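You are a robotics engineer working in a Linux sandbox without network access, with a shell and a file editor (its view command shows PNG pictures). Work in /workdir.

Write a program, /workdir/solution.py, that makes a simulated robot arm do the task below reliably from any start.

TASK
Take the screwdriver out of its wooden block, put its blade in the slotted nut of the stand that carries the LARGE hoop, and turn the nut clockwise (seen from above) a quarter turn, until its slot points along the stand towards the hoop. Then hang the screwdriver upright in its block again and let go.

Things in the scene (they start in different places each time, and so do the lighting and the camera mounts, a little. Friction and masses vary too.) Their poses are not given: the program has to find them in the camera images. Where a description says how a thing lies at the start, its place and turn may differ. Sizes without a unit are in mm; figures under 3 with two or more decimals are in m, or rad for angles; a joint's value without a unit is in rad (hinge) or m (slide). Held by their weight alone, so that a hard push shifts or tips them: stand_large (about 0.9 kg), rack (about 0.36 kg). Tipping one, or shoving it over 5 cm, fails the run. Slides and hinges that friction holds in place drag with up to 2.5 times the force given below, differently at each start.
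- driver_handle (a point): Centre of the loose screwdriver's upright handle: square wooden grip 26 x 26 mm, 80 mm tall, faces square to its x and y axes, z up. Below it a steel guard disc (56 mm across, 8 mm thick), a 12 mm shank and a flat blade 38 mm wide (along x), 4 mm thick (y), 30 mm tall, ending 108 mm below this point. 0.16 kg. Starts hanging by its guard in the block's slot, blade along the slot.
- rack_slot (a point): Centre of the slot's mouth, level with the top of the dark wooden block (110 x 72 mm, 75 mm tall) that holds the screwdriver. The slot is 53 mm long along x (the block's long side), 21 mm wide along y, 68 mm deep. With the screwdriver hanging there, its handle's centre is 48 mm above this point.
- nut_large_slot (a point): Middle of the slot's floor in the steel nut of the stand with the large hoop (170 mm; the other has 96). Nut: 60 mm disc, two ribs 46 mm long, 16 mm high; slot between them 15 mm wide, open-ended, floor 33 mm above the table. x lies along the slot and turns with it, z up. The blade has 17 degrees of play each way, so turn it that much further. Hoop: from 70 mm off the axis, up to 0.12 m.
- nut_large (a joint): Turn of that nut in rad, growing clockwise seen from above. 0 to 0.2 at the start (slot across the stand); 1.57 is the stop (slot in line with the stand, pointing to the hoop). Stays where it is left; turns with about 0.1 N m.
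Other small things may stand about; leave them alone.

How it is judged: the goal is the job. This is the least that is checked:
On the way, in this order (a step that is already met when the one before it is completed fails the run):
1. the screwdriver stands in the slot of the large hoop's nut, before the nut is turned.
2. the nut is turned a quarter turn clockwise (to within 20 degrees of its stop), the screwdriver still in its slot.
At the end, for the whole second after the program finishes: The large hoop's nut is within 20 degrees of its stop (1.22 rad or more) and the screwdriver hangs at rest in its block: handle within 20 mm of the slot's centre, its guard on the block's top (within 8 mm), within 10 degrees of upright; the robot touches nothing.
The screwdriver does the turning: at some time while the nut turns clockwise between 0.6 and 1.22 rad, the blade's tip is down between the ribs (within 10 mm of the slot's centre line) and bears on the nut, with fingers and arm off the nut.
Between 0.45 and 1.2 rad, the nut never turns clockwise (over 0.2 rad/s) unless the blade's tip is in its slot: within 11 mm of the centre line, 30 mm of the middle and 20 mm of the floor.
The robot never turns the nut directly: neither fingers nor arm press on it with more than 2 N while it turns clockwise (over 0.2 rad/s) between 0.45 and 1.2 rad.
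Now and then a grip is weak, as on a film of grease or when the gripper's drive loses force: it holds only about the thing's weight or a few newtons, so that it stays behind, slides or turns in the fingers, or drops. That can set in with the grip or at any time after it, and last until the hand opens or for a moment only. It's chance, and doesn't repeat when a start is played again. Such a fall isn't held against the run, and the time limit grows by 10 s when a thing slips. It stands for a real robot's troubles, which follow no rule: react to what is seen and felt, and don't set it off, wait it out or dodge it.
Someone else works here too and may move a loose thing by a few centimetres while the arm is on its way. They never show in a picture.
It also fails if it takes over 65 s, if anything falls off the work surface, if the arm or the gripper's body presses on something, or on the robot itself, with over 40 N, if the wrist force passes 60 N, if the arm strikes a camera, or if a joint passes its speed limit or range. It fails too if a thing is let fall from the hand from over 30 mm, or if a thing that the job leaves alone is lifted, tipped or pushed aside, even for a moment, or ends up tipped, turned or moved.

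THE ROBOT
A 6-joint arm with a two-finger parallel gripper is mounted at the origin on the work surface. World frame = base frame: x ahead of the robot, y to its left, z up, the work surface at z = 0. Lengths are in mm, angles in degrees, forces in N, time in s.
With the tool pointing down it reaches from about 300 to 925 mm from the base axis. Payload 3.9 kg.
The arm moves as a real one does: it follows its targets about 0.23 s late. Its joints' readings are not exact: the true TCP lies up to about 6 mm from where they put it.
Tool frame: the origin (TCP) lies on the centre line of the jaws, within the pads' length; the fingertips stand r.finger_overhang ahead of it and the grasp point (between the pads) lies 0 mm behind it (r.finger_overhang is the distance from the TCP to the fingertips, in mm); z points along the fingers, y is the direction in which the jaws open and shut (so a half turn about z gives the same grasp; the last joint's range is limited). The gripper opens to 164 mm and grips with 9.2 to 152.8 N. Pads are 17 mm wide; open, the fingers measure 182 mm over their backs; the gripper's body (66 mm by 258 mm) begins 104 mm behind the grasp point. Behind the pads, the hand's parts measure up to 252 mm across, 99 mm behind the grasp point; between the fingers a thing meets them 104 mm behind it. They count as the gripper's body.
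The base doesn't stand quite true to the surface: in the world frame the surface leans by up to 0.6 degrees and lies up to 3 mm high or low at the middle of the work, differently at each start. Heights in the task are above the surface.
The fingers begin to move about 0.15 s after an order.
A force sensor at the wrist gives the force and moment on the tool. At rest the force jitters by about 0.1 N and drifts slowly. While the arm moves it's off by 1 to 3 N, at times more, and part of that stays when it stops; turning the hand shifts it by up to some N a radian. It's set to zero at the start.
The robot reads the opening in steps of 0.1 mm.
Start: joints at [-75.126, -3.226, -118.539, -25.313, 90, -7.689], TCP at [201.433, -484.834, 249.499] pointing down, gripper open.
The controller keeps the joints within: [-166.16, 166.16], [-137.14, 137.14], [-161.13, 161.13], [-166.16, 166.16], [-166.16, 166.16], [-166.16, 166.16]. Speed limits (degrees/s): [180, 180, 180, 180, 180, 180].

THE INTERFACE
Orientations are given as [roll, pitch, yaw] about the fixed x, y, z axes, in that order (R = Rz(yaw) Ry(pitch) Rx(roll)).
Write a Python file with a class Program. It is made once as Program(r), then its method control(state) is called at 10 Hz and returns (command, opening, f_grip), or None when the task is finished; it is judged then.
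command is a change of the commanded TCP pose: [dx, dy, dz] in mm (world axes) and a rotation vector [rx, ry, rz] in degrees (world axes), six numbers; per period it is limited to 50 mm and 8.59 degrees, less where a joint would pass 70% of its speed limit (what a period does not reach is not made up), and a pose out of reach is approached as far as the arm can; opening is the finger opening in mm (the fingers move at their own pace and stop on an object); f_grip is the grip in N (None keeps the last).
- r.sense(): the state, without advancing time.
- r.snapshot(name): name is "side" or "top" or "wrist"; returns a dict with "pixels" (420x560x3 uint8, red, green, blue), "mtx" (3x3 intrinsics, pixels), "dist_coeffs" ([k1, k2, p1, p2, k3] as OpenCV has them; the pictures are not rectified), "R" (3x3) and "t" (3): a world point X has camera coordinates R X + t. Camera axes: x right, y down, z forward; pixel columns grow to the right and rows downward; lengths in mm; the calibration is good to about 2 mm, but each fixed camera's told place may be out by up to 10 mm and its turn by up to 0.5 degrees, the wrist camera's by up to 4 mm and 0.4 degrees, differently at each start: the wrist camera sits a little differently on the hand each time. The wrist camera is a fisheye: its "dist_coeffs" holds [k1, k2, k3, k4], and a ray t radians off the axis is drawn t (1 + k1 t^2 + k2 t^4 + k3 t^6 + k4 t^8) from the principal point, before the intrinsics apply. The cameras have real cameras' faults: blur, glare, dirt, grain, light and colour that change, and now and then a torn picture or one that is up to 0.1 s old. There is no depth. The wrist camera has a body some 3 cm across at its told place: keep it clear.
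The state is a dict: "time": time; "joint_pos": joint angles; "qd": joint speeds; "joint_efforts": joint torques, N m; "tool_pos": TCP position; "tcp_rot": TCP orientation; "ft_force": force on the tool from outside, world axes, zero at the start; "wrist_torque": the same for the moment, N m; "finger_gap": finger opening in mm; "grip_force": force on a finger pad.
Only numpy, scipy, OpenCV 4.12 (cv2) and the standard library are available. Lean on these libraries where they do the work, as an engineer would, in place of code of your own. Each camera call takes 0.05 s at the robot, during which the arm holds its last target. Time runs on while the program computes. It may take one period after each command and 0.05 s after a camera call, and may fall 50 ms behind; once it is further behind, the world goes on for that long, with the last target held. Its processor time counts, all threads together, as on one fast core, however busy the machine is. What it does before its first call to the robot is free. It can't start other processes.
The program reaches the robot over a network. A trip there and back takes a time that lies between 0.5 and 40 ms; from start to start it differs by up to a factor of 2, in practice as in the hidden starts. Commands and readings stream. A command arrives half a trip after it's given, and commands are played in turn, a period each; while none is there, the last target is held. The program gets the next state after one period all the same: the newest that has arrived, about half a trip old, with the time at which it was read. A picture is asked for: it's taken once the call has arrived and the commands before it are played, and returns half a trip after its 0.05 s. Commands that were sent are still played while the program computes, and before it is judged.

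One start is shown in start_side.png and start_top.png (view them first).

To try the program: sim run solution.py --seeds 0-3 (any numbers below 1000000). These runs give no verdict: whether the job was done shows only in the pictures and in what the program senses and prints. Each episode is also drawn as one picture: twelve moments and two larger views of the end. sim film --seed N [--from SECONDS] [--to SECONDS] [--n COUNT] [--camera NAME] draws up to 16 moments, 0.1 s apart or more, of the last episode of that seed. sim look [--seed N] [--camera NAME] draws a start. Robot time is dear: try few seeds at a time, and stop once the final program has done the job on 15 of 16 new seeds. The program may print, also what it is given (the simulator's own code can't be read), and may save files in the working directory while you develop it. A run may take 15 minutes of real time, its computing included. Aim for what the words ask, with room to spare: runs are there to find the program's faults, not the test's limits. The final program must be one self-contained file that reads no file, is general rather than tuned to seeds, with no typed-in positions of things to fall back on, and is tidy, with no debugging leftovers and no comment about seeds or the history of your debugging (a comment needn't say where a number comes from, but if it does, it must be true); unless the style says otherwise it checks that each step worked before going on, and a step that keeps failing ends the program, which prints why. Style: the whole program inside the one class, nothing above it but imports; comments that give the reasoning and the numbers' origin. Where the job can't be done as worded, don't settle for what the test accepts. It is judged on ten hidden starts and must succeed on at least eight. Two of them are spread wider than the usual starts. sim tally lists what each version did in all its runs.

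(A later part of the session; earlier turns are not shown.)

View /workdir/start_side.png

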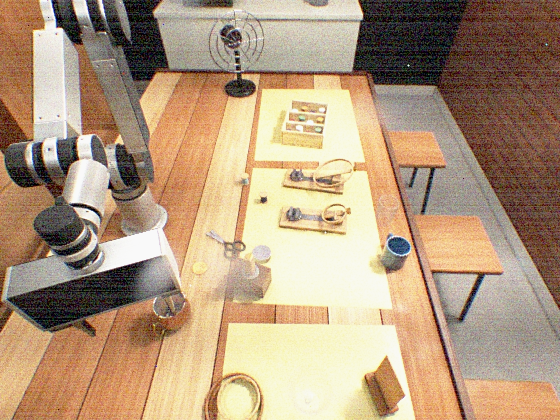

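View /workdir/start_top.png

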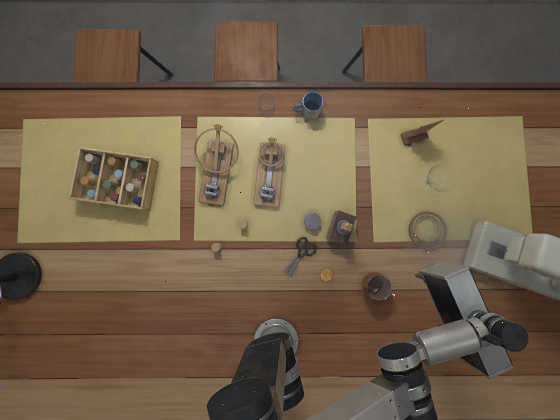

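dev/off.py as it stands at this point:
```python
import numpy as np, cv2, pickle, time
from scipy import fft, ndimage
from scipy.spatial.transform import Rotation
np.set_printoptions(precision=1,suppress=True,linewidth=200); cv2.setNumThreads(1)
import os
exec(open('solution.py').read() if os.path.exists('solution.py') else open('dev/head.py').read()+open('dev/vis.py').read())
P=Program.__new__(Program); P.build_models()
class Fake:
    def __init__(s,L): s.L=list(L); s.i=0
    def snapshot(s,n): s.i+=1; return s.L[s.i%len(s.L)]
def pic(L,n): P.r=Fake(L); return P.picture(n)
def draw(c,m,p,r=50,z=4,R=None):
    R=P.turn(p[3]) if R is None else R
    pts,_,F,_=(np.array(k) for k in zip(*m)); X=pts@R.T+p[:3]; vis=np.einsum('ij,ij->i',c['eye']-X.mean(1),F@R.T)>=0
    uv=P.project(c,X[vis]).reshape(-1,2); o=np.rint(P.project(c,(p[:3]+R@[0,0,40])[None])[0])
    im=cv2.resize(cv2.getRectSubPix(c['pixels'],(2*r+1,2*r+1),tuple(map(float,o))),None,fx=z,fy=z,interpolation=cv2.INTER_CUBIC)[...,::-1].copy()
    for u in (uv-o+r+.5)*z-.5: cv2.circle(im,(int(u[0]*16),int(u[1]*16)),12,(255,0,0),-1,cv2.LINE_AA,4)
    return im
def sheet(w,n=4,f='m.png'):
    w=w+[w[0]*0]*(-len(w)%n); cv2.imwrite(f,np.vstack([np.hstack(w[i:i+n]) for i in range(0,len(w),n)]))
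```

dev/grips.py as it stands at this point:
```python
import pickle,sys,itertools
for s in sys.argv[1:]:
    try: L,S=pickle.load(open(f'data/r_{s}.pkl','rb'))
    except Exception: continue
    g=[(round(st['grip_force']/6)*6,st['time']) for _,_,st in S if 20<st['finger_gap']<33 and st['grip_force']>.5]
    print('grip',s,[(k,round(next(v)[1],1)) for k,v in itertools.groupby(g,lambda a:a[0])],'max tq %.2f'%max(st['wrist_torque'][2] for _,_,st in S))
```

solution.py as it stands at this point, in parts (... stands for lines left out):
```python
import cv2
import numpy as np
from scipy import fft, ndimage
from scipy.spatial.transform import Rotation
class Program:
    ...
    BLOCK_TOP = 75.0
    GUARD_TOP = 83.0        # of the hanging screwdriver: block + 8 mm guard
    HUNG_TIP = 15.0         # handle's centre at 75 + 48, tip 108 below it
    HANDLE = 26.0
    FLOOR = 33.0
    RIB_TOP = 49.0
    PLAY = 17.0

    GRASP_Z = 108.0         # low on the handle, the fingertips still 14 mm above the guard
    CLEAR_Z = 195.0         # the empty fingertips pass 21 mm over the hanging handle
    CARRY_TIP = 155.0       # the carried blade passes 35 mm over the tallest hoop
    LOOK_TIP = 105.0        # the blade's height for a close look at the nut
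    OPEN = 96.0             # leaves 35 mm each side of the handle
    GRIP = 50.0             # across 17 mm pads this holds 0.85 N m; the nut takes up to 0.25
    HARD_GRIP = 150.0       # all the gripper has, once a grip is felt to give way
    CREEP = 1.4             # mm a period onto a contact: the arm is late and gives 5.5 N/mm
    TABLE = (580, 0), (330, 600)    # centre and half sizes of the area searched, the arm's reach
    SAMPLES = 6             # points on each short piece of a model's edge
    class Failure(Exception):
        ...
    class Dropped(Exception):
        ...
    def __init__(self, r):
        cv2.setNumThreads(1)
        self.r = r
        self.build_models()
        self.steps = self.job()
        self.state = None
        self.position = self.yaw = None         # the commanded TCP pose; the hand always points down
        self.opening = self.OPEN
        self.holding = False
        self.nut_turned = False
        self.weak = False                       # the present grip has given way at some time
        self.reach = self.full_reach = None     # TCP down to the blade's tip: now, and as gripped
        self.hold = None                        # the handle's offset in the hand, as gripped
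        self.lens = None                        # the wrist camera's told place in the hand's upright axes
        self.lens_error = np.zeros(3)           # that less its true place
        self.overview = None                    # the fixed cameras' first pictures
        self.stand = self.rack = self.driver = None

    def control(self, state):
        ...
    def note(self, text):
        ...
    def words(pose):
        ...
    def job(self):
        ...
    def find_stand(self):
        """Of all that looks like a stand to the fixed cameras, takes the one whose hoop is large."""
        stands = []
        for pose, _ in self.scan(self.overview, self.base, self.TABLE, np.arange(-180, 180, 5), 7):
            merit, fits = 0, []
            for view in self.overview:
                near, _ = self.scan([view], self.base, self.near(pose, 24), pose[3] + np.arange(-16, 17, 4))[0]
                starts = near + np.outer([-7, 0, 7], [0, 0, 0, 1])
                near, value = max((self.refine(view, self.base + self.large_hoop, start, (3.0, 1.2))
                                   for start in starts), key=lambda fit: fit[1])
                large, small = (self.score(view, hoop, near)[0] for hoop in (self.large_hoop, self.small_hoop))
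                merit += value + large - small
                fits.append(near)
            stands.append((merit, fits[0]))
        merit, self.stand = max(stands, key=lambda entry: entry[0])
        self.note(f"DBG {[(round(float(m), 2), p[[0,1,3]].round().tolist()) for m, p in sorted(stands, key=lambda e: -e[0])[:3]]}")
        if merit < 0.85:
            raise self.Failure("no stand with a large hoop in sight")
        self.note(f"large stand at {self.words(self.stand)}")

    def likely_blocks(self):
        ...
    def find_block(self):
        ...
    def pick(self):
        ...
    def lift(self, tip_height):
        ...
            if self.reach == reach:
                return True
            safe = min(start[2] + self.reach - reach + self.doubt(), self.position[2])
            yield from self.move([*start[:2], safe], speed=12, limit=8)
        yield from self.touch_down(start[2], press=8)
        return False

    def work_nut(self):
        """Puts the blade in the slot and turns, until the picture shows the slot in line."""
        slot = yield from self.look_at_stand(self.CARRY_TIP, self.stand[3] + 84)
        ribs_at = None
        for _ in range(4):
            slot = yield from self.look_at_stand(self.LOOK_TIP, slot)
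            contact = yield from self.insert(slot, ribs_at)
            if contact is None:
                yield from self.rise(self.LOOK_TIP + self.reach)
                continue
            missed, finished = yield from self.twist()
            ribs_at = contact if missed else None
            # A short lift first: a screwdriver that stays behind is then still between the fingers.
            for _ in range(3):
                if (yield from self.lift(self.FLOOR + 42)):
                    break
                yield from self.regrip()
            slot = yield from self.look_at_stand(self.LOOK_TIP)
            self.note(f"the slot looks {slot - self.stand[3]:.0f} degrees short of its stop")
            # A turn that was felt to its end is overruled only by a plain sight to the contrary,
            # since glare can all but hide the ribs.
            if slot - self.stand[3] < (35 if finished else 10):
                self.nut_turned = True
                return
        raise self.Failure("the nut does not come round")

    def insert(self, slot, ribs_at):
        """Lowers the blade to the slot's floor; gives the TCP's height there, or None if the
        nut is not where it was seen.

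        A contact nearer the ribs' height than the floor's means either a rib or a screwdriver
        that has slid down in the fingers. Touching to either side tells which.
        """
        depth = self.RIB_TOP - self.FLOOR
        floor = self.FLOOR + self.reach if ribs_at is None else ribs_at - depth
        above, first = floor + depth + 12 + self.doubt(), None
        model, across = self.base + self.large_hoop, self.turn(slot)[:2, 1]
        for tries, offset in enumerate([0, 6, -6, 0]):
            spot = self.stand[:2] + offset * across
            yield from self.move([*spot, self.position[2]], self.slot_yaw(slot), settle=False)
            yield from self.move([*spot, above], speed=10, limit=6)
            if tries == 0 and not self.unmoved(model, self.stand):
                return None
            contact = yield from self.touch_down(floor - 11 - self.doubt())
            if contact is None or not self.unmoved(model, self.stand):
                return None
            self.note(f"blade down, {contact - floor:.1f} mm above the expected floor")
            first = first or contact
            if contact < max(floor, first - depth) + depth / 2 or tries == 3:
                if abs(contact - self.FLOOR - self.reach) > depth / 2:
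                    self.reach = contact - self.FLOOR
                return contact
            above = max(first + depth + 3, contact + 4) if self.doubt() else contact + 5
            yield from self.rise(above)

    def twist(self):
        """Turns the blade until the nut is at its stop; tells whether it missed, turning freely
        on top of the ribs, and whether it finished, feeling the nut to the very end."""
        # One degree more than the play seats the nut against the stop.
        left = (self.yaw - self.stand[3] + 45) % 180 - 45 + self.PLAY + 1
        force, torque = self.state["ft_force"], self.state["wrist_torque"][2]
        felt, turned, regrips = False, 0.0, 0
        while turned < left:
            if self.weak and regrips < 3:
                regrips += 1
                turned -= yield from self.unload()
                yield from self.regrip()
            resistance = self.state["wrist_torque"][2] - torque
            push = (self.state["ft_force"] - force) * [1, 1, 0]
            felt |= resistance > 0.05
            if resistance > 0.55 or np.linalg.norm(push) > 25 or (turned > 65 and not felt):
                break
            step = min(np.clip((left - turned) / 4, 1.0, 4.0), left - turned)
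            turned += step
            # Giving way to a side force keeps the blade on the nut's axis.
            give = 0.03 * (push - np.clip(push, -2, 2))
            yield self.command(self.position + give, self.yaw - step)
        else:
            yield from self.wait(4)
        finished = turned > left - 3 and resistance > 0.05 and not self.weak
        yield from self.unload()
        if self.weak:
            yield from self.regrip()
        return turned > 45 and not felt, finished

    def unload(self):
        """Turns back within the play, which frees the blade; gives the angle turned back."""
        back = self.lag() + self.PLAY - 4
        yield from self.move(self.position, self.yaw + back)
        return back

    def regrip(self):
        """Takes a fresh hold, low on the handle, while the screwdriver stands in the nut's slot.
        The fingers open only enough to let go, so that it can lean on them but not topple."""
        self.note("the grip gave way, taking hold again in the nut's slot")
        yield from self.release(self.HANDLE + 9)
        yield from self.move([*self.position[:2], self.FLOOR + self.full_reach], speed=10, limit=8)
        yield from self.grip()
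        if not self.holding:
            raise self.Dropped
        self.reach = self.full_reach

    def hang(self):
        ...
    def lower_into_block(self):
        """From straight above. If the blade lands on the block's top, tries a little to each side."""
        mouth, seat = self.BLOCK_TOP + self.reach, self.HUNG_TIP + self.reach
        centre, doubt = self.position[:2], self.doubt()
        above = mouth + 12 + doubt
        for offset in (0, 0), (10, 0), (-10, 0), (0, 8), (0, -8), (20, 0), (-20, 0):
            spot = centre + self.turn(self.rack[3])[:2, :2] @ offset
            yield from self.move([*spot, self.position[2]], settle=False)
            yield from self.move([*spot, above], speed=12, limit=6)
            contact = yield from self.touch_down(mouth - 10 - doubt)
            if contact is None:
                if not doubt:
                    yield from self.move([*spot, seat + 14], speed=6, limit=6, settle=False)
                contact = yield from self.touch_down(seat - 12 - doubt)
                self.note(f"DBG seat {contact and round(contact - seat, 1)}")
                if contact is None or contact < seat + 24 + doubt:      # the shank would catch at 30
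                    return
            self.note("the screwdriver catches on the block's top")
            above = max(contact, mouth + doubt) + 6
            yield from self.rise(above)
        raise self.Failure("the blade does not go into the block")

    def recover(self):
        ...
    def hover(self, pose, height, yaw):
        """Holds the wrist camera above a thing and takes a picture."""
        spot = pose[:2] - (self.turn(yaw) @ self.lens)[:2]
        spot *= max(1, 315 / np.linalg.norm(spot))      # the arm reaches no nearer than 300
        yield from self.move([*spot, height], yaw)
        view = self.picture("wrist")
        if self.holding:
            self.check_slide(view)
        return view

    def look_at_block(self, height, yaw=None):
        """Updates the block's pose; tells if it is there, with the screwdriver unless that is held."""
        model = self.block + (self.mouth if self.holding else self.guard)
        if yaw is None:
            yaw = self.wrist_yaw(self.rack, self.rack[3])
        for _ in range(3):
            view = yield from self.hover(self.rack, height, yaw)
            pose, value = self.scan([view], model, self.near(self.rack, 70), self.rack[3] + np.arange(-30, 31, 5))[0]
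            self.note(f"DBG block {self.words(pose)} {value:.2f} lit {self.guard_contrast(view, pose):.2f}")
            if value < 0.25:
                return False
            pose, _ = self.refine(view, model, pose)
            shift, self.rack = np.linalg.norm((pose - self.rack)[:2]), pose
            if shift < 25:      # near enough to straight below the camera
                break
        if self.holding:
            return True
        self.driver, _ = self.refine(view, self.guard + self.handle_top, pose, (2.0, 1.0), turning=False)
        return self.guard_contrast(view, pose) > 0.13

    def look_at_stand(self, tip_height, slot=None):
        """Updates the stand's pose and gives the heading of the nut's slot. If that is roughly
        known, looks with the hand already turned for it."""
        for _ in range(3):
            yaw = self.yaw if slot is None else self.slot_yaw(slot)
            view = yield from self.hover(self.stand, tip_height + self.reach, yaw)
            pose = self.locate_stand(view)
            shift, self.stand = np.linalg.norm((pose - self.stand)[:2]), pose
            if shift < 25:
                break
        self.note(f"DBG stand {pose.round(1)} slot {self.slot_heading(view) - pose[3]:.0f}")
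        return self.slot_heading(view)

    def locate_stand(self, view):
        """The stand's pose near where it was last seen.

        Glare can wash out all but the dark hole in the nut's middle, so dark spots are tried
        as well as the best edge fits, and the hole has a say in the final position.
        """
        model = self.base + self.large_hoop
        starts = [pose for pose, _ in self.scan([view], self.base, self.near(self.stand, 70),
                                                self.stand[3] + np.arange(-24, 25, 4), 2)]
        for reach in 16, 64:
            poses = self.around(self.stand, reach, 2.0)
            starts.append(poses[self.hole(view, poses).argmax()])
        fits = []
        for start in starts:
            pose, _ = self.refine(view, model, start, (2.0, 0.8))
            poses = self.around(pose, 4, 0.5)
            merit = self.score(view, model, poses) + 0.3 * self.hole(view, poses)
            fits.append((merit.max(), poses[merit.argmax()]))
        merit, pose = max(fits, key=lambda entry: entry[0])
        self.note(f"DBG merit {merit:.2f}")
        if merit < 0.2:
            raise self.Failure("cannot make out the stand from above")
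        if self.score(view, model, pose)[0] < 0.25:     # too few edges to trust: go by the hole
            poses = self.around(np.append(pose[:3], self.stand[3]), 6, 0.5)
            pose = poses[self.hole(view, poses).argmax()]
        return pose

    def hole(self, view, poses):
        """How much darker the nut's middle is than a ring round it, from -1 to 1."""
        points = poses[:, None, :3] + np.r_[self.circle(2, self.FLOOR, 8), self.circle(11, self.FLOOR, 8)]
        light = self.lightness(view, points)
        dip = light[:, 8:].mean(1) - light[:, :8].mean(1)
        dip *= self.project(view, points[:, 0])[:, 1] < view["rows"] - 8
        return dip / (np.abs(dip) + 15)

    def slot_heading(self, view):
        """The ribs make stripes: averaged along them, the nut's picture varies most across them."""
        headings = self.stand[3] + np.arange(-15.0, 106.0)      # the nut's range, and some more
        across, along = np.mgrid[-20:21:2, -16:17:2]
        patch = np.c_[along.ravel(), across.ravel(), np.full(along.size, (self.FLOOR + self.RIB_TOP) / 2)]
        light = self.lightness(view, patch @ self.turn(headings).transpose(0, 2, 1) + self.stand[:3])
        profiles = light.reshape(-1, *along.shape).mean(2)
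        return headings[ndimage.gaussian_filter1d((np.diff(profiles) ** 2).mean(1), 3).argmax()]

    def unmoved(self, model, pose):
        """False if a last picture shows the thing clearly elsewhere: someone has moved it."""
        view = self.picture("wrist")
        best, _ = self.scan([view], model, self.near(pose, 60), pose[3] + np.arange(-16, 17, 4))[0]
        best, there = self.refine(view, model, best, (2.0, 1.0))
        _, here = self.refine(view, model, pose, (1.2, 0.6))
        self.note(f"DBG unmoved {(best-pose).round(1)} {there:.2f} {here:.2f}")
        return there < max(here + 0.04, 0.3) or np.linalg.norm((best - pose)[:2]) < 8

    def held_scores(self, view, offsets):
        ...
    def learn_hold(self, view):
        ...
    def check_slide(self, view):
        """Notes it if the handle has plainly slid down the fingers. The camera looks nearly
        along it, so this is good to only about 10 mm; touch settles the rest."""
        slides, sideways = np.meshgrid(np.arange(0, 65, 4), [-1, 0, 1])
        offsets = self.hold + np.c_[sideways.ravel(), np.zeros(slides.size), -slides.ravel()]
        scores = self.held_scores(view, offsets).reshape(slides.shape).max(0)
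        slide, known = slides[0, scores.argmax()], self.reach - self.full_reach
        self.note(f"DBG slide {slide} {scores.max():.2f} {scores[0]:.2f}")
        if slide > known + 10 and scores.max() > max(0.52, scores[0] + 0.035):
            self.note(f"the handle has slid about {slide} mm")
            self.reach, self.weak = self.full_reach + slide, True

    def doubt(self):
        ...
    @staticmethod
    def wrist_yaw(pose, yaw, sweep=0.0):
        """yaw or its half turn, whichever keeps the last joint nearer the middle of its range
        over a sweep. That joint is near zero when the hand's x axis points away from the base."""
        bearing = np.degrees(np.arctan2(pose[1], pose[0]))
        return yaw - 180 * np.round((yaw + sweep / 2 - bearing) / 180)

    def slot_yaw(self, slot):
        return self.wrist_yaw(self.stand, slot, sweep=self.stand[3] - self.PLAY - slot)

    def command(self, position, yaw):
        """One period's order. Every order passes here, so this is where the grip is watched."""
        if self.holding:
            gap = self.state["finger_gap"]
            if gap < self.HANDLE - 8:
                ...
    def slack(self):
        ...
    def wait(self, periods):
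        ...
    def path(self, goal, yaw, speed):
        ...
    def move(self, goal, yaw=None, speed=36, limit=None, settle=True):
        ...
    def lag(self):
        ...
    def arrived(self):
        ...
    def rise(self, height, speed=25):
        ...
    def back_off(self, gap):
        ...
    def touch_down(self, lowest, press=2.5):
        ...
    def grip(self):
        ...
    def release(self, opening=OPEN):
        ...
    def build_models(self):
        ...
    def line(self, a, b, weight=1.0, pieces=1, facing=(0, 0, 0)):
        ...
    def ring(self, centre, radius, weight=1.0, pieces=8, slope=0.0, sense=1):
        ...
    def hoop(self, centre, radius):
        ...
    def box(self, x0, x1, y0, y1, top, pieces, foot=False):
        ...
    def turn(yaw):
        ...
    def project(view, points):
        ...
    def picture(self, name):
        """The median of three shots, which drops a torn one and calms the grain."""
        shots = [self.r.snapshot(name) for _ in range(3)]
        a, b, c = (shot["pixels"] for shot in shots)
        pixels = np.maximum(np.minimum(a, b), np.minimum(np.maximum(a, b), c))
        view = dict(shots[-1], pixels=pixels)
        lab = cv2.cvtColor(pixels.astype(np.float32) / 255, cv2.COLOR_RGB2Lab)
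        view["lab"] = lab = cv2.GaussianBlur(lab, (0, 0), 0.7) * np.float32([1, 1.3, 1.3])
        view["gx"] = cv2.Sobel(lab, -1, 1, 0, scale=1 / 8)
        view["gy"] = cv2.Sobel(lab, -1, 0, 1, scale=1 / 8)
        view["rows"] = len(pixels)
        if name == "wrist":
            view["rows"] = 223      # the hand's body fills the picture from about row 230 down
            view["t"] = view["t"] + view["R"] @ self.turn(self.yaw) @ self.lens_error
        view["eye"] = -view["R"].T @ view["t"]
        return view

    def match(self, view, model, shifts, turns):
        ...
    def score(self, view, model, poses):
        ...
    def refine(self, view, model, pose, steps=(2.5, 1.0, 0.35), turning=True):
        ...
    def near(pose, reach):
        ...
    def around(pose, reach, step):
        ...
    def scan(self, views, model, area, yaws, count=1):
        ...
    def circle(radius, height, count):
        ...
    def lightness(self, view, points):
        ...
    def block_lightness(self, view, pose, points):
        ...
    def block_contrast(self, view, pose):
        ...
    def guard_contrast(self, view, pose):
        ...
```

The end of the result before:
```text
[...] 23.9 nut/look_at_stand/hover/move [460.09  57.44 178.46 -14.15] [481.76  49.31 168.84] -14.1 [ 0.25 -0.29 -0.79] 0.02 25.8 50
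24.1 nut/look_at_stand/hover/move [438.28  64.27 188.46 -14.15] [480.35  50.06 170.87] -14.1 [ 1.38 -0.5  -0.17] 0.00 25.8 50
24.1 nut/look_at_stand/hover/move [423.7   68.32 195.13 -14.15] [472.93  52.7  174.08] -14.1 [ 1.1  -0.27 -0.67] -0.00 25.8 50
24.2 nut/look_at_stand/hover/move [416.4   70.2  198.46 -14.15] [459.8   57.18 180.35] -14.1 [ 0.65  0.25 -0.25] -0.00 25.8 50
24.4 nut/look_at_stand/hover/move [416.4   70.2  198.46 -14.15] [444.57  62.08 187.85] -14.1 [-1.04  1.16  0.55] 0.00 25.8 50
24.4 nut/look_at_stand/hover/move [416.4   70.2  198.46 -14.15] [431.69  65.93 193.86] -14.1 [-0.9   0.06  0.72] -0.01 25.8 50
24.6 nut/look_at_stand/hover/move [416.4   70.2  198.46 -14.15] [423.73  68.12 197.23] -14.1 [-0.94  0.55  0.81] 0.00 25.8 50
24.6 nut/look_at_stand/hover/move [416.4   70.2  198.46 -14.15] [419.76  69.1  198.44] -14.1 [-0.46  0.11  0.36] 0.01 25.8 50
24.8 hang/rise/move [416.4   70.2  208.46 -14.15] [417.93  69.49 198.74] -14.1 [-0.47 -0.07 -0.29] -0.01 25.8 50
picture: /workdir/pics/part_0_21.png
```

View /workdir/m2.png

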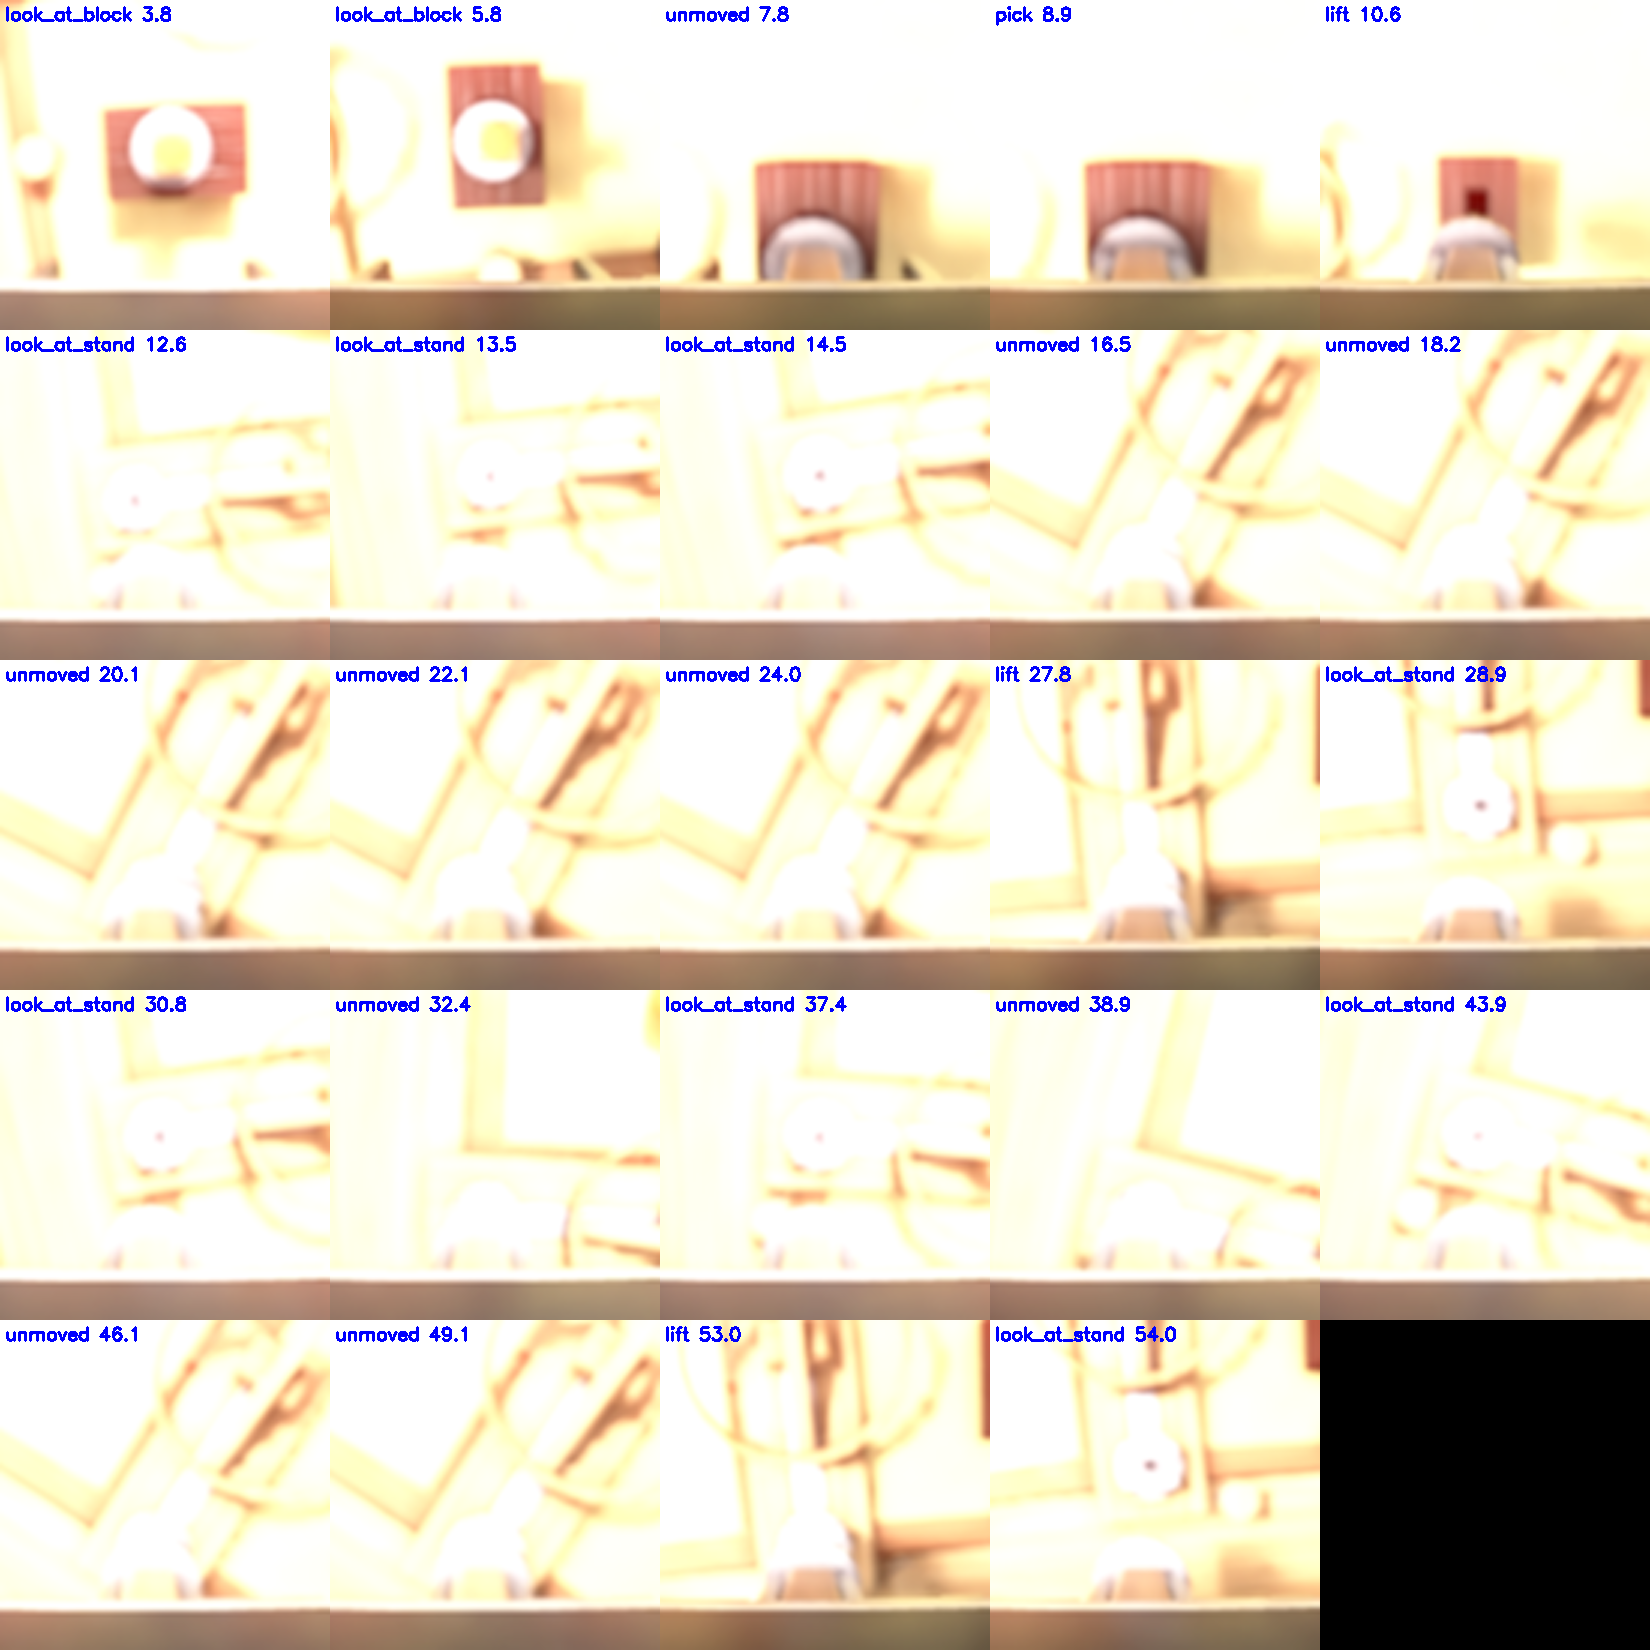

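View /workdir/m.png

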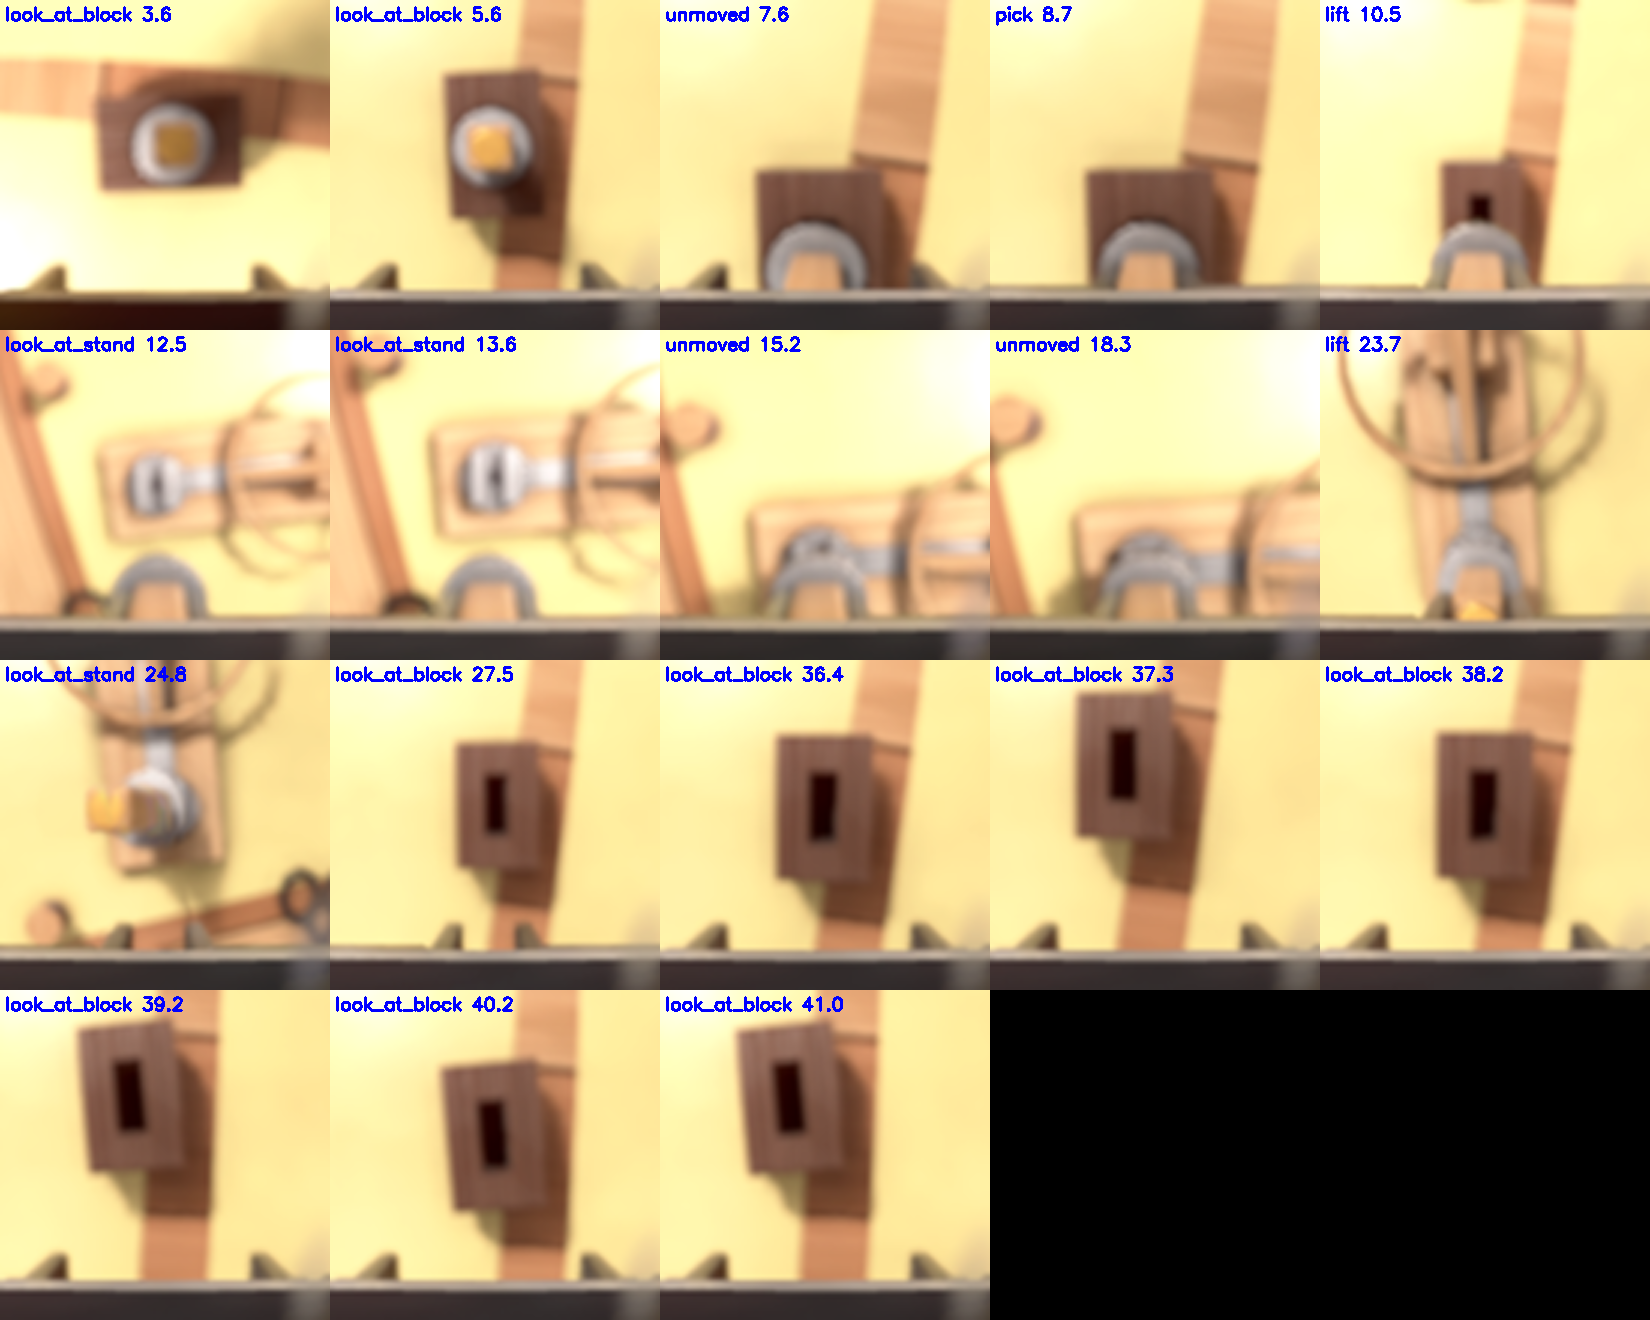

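```bash
cd /workdir; python3 - <<'E'
s=open('solution.py').read()
def rep(a,b):
    global s
    assert s.count(a)==1,a
    s=s.replace(a,b)
def cut(a,b,new=''):
    global s
    i=s.index(a); j=s.index(b,i); s=s[:i]+new+s[j:]
rep("GRASP_Z = 108.0         # low on the handle, the fingertips still 14 mm above the guard","GRASP_Z = 110.0         # low on the handle, the fingertips still 16 mm above the guard")
rep("        self.nut_turned = False\n","        self.nut_turned = False\n        self.slot = None                        # degrees that the nut is short of its stop\n")
rep('''        self.note(f"large stand at {self.words(self.stand)}")
''','''        # The nut starts 0 to 0.2 rad into its quarter turn.
        self.slot = float(np.clip(self.slot_angle(self.overview[0]) or 84, 78.5, 90))
        self.note(f"large stand at {self.words(self.stand)}, its nut {self.slot:.0f} degrees from the stop")
''')
cut("    def work_nut(","    def unload(",'''    def work_nut(self):
        """Puts the blade in the slot and turns, until the nut is known to be at its stop."""
        yield from self.look_at_stand(self.CARRY_TIP, self.slot_yaw())
        ribs_at = None
        for _ in range(4):
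            yield from self.look_at_stand(self.LOOK_TIP, self.slot_yaw())
            contact = yield from self.insert(ribs_at)
            if contact is None:
                self.note("the nut is not where it was seen, looking again")
                yield from self.rise(self.LOOK_TIP + self.reach)
                continue
            ribs_at = None if (yield from self.twist()) else contact
            # A short lift first: a screwdriver that stays behind is then still between the fingers.
            for _ in range(3):
                if (yield from self.lift(self.FLOOR + 42)):
                    break
                yield from self.regrip()
            seen = self.slot_angle((yield from self.look_at_stand(self.LOOK_TIP, self.yaw)))
            self.note(f"the nut is {self.slot:.0f} degrees from its stop by feel, "
                      + ("hidden by glare" if seen is None else f"{seen:.0f} by sight"))
            if seen is not None and abs(seen - self.slot) > 12:
                self.slot = float(np.clip(seen, 0, 90))
            if self.slot < 8:
                self.nut_turned = True
                return
        raise self.Failure("the nut does not come round")

    def insert(self, ribs_at):
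        """Lowers the blade to the slot's floor; gives the TCP's height there, or None if the
        nut is not where it was seen. ribs_at is a height already found to be the ribs' top.

        A contact nearer the ribs' height than the floor's means either a rib or a screwdriver
        that has slid down in the fingers. Touching to either side tells which.
        """
        depth = self.RIB_TOP - self.FLOOR
        floor = self.FLOOR + self.reach if ribs_at is None else ribs_at - depth
        lowest = min(floor, self.FLOOR + self.full_reach) - 13      # allows for the table's lean
        above, first = floor + depth + 12 + self.doubt(), None
        model, across = self.base + self.large_hoop, self.turn(self.slot_yaw())[:2, 1]
        for tries, offset in enumerate([0, 6, -6, 0]):
            spot = self.stand[:2] + offset * across
            yield from self.move([*spot, self.position[2]], self.slot_yaw(), settle=False)
            yield from self.move([*spot, above], speed=10, limit=6)
            if tries == 0 and not self.unmoved(model, self.stand):
                return None
            contact = yield from self.touch_down(lowest)
            if contact is None or not self.unmoved(model, self.stand):
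                return None
            self.note(f"blade down, {contact - floor:.1f} mm above the expected floor")
            first = first or contact
            if contact < max(floor, first - depth) + depth / 2 or tries == 3:
                if abs(contact - self.FLOOR - self.reach) > depth / 2:
                    self.reach = contact - self.FLOOR
                return contact
            above = contact + 5     # from the floor, the next spot would be a rib and stop the blade
            yield from self.rise(above)

    def twist(self):
        """Turns the blade until the nut is at its stop, keeping count of how far the nut was
        felt to follow. Gives False if the blade turned freely, as it would on top of the ribs."""
        start, full = self.yaw, self.slot
        goal = start - full - self.PLAY - 1         # the last degree seats the nut on its stop
        force, torque = self.state["ft_force"], self.state["wrist_torque"][2]
        felt, regrips, late = False, 0, 5
        while late:
            if self.weak and regrips < 3:
                regrips += 1
                yield from self.unload()
                yield from self.regrip()
            resistance = self.state["wrist_torque"][2] - torque
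            push = (self.state["ft_force"] - force) * [1, 1, 0]
            turned = start - self.yaw - self.lag()
            if resistance > 0.05:       # half of what the nut takes at the least
                felt = True
                self.slot = float(np.clip(full + self.PLAY - turned, 0, self.slot))
            if resistance > 0.55 or np.linalg.norm(push) > 25 or (turned > 50 and not felt):
                break
            left = self.yaw - goal
            late -= left < 0.01
            # Giving way to a side force keeps the blade on the nut's axis.
            give = 0.03 * (push - np.clip(push, -2, 2))
            yield self.command(self.position + give, self.yaw - min(np.clip(left / 4, 1, 4), left))
        yield from self.unload()
        if self.weak:
            yield from self.regrip()
        return felt or turned < 45

''')
cut("    def unload(","    def regrip(",'''    def unload(self):
        """Turns back within the play, which frees the blade without moving the nut."""
        yield from self.move(self.position, self.yaw + self.lag() + self.PLAY - 4)

''')
rep("self.FLOOR + self.full_reach], speed=10, limit=8)","self.position[2] - self.reach + self.full_reach], speed=10, limit=8)")
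rep('''        mouth, seat = self.BLOCK_TOP + self.reach, self.HUNG_TIP + self.reach
        centre, doubt = self.position[:2], self.doubt()
        above = mouth + 12 + doubt
''','''        least = min(self.reach, self.full_reach)
        mouth, seat = self.BLOCK_TOP + self.reach, self.HUNG_TIP + self.reach
        centre, doubt = self.position[:2], self.doubt()
        above = mouth + 12 + doubt
''')
rep("self.touch_down(mouth - 10 - doubt)","self.touch_down(max(self.BLOCK_TOP + least, mouth - doubt) - 10)")
rep("self.touch_down(seat - 12 - doubt)","self.touch_down(self.HUNG_TIP + least - 12)")
cut("    def look_at_block(","        if self.holding:\n            return True",'''    def look_at_block(self, height, yaw=None):
        """Updates the block's pose; tells if it is there, with the screwdriver unless that is held."""
        models = [self.block + self.mouth] + ([] if self.holding else [self.block + self.guard])
        if yaw is None:
            yaw = self.wrist_yaw(self.rack, self.rack[3])
        for _ in range(3):
            view = yield from self.hover(self.rack, height, yaw)
            area, yaws = self.near(self.rack, 70), self.rack[3] + np.arange(-30, 31, 5)
            pose, value, model = max(((*self.scan([view], model, area, yaws)[0], model) for model in models),
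                                     key=lambda fit: fit[1])
            self.note(f"DBG block {self.words(pose)} {value:.2f} lit {self.guard_contrast(view, pose):.2f}")
            if value < 0.25:
                return False
            full = not self.holding and self.guard_contrast(view, pose) > 0.12
            pose, _ = self.refine(view, models[full], pose)
            shift, self.rack = np.linalg.norm((pose - self.rack)[:2]), pose
            if shift < 25:      # near enough to straight below the camera
                break
''')
rep("pose, value, model = max(((*self.scan([view], model, area, yaws)[0], model) for model in models),\n                                     key=lambda fit: fit[1])","pose, value = max((self.scan([view], model, area, yaws)[0] for model in models), key=lambda fit: fit[1])")
rep("full = not self.holding and self.guard_contrast(view, pose) > 0.12","full = bool(not self.holding and self.guard_contrast(view, pose) > 0.12)")
cut("        if self.holding:\n            return True","    def locate_stand(",'''        if full:
            self.driver, _ = self.refine(view, self.guard + self.handle_top, pose, (2.0, 1.0), turning=False)
        return full or self.holding

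    def look_at_stand(self, tip_height, yaw):
        """Updates the stand's pose; gives the picture."""
        for _ in range(3):
            view = yield from self.hover(self.stand, tip_height + self.reach, yaw)
            pose = self.locate_stand(view)
            shift, self.stand = np.linalg.norm((pose - self.stand)[:2]), pose
            if shift < 25:
                break
        self.note(f"DBG stand {pose.round(1)} slot {self.slot_angle(view)}")
        return view

''')
cut("    def slot_heading(","    def unmoved(",'''    def slot_angle(self, view):
        """Degrees from the slot to the stand's length, or None if glare has whitened the nut.
        The ribs make stripes: averaged along them, the nut's picture varies most across them."""
        angles = np.arange(-15.0, 106.0)
        across, along = np.mgrid[-20:21:2, -16:17:2]
        patch = np.c_[along.ravel(), across.ravel(), np.full(along.size, (self.FLOOR + self.RIB_TOP) / 2)]
        turns = self.turn(self.stand[3] + angles).transpose(0, 2, 1)
        light = self.lightness(view, patch @ turns + self.stand[:3])
        if np.median(light) > 95:
            return None
        stripes = (np.diff(light.reshape(-1, *along.shape).mean(2)) ** 2).mean(1)
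        return angles[ndimage.gaussian_filter1d(stripes, 3).argmax()]

''')
rep('''    def slot_yaw(self, slot):
        return self.wrist_yaw(self.stand, slot, sweep=self.stand[3] - self.PLAY - slot)
''','''    def slot_yaw(self):
        """The hand's yaw that lines the blade up with the nut's slot and leaves room to turn."""
        return self.wrist_yaw(self.stand, self.stand[3] + self.slot, sweep=-self.slot - self.PLAY)
''')
rep("max(0.52, scores[0] + 0.035)","max(0.4, scores[0] + 0.04)")
rep('''            view["rows"] = 223      # the hand's body fills the picture from about row 230 down
''','''            # The hand's dark body fills the picture from about row 230 down, under a bright rim.
            darkening = view["gy"][215:245, 200:360, 0].mean(1)
            view["rows"] = 215 + darkening.argmin() - 6
''')
rep('''            above = contact + 5     # from the floor, the next spot would be a rib and stop the blade
''','''            above = contact + (depth + 3 if self.doubt() else 5)    # in doubt, this may be the floor
''')
open('solution.py','w').write(s)
E
cat > dev/t8.py <<'E'
from off import *
import sys
P.state={'time':0}; P.note=lambda t:None
for s in sys.argv[1:]:
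    L,S=pickle.load(open(f'data/r_{s}.pkl','rb')); P.yaw=0; P.lens_error=np.zeros(3); P.stand=L[2][4]['stand']; o=['top %s'%P.slot_angle(pic([L[0][3]],'top'))]; R=set(); o2=[]
    for tag,n,st,c,i in L:
        if n!='wrist': continue
        P.yaw=st['tcp_rot'][2]; P.state=st; v=pic([c],'wrist'); R.add(int(v['rows']))
        if tag=='look_at_stand':
            P.stand=p=P.locate_stand(v); o.append('%s'%P.slot_angle(v))
        if tag=='pick' and i['holding']: P.learn_hold(v)
        elif i['holding'] and tag!='unmoved':
            sl,sw=np.meshgrid(np.arange(0,65,4),[-1,0,1]); r=P.held_scores(v,P.hold+np.c_[sw.ravel(),0*sl.ravel(),-sl.ravel()]).reshape(sl.shape).max(0)
            if r.max()>r[0]+.015: o2.append('%d:%.2f/%.2f'%(sl[0,r.argmax()],r.max(),r[0]))
    print(s,R,*o,'|',*o2)
E
sed -i 's/    GRASP_Z = 110.0/    GRASP_Z = 108.0/' solution.py; python3 dev/t8.py 0 1 2 3 4 5 6 7 8 12 13 14 20 21 22 23 24;  sed -i 's/    GRASP_Z = 108.0/    GRASP_Z = 110.0/' solution.py
```

```text
0 {228, 229} top 83.0 None None None None None None None None | 60:0.20/0.16
1 {227} top 84.0 84.0 84.0 0.0 |
2 {228} top 87.0 81.0 81.0 -2.0 |
3 {225, 226} top 82.0 84.0 82.0 82.0 -1.0 |
4 {222} top 77.0 78.0 79.0 1.0 |
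5 {217, 220, 221} top 82.0 82.0 81.0 -1.0 |
6 {226, 227} top 81.0 80.0 81.0 0.0 |
7 {225, 226} top 79.0 79.0 80.0 4.0 |
8 {226, 227, 222} top 82.0 82.0 81.0 82.0 81.0 -1.0 |
12 {224, 225, 220} top 78.0 79.0 78.0 -1.0 |
13 {226} top 87.0 85.0 84.0 85.0 -2.0 |
14 {227, 228} top 78.0 77.0 78.0 -2.0 |
20 {225, 221} top 90.0 85.0 None None 3.0 |
21 {224} top 85.0 86.0 87.0 29.0 | 32:0.49/0.37 60:0.35/0.32
22 {226} top 86.0 86.0 87.0 -1.0 | 16:0.56/0.44 48:0.54/0.42
23 {228} top 81.0 None None None None | 12:0.57/0.55 12:0.59/0.56
24 {220, 221} top 86.0 None None None None None None None None |
```

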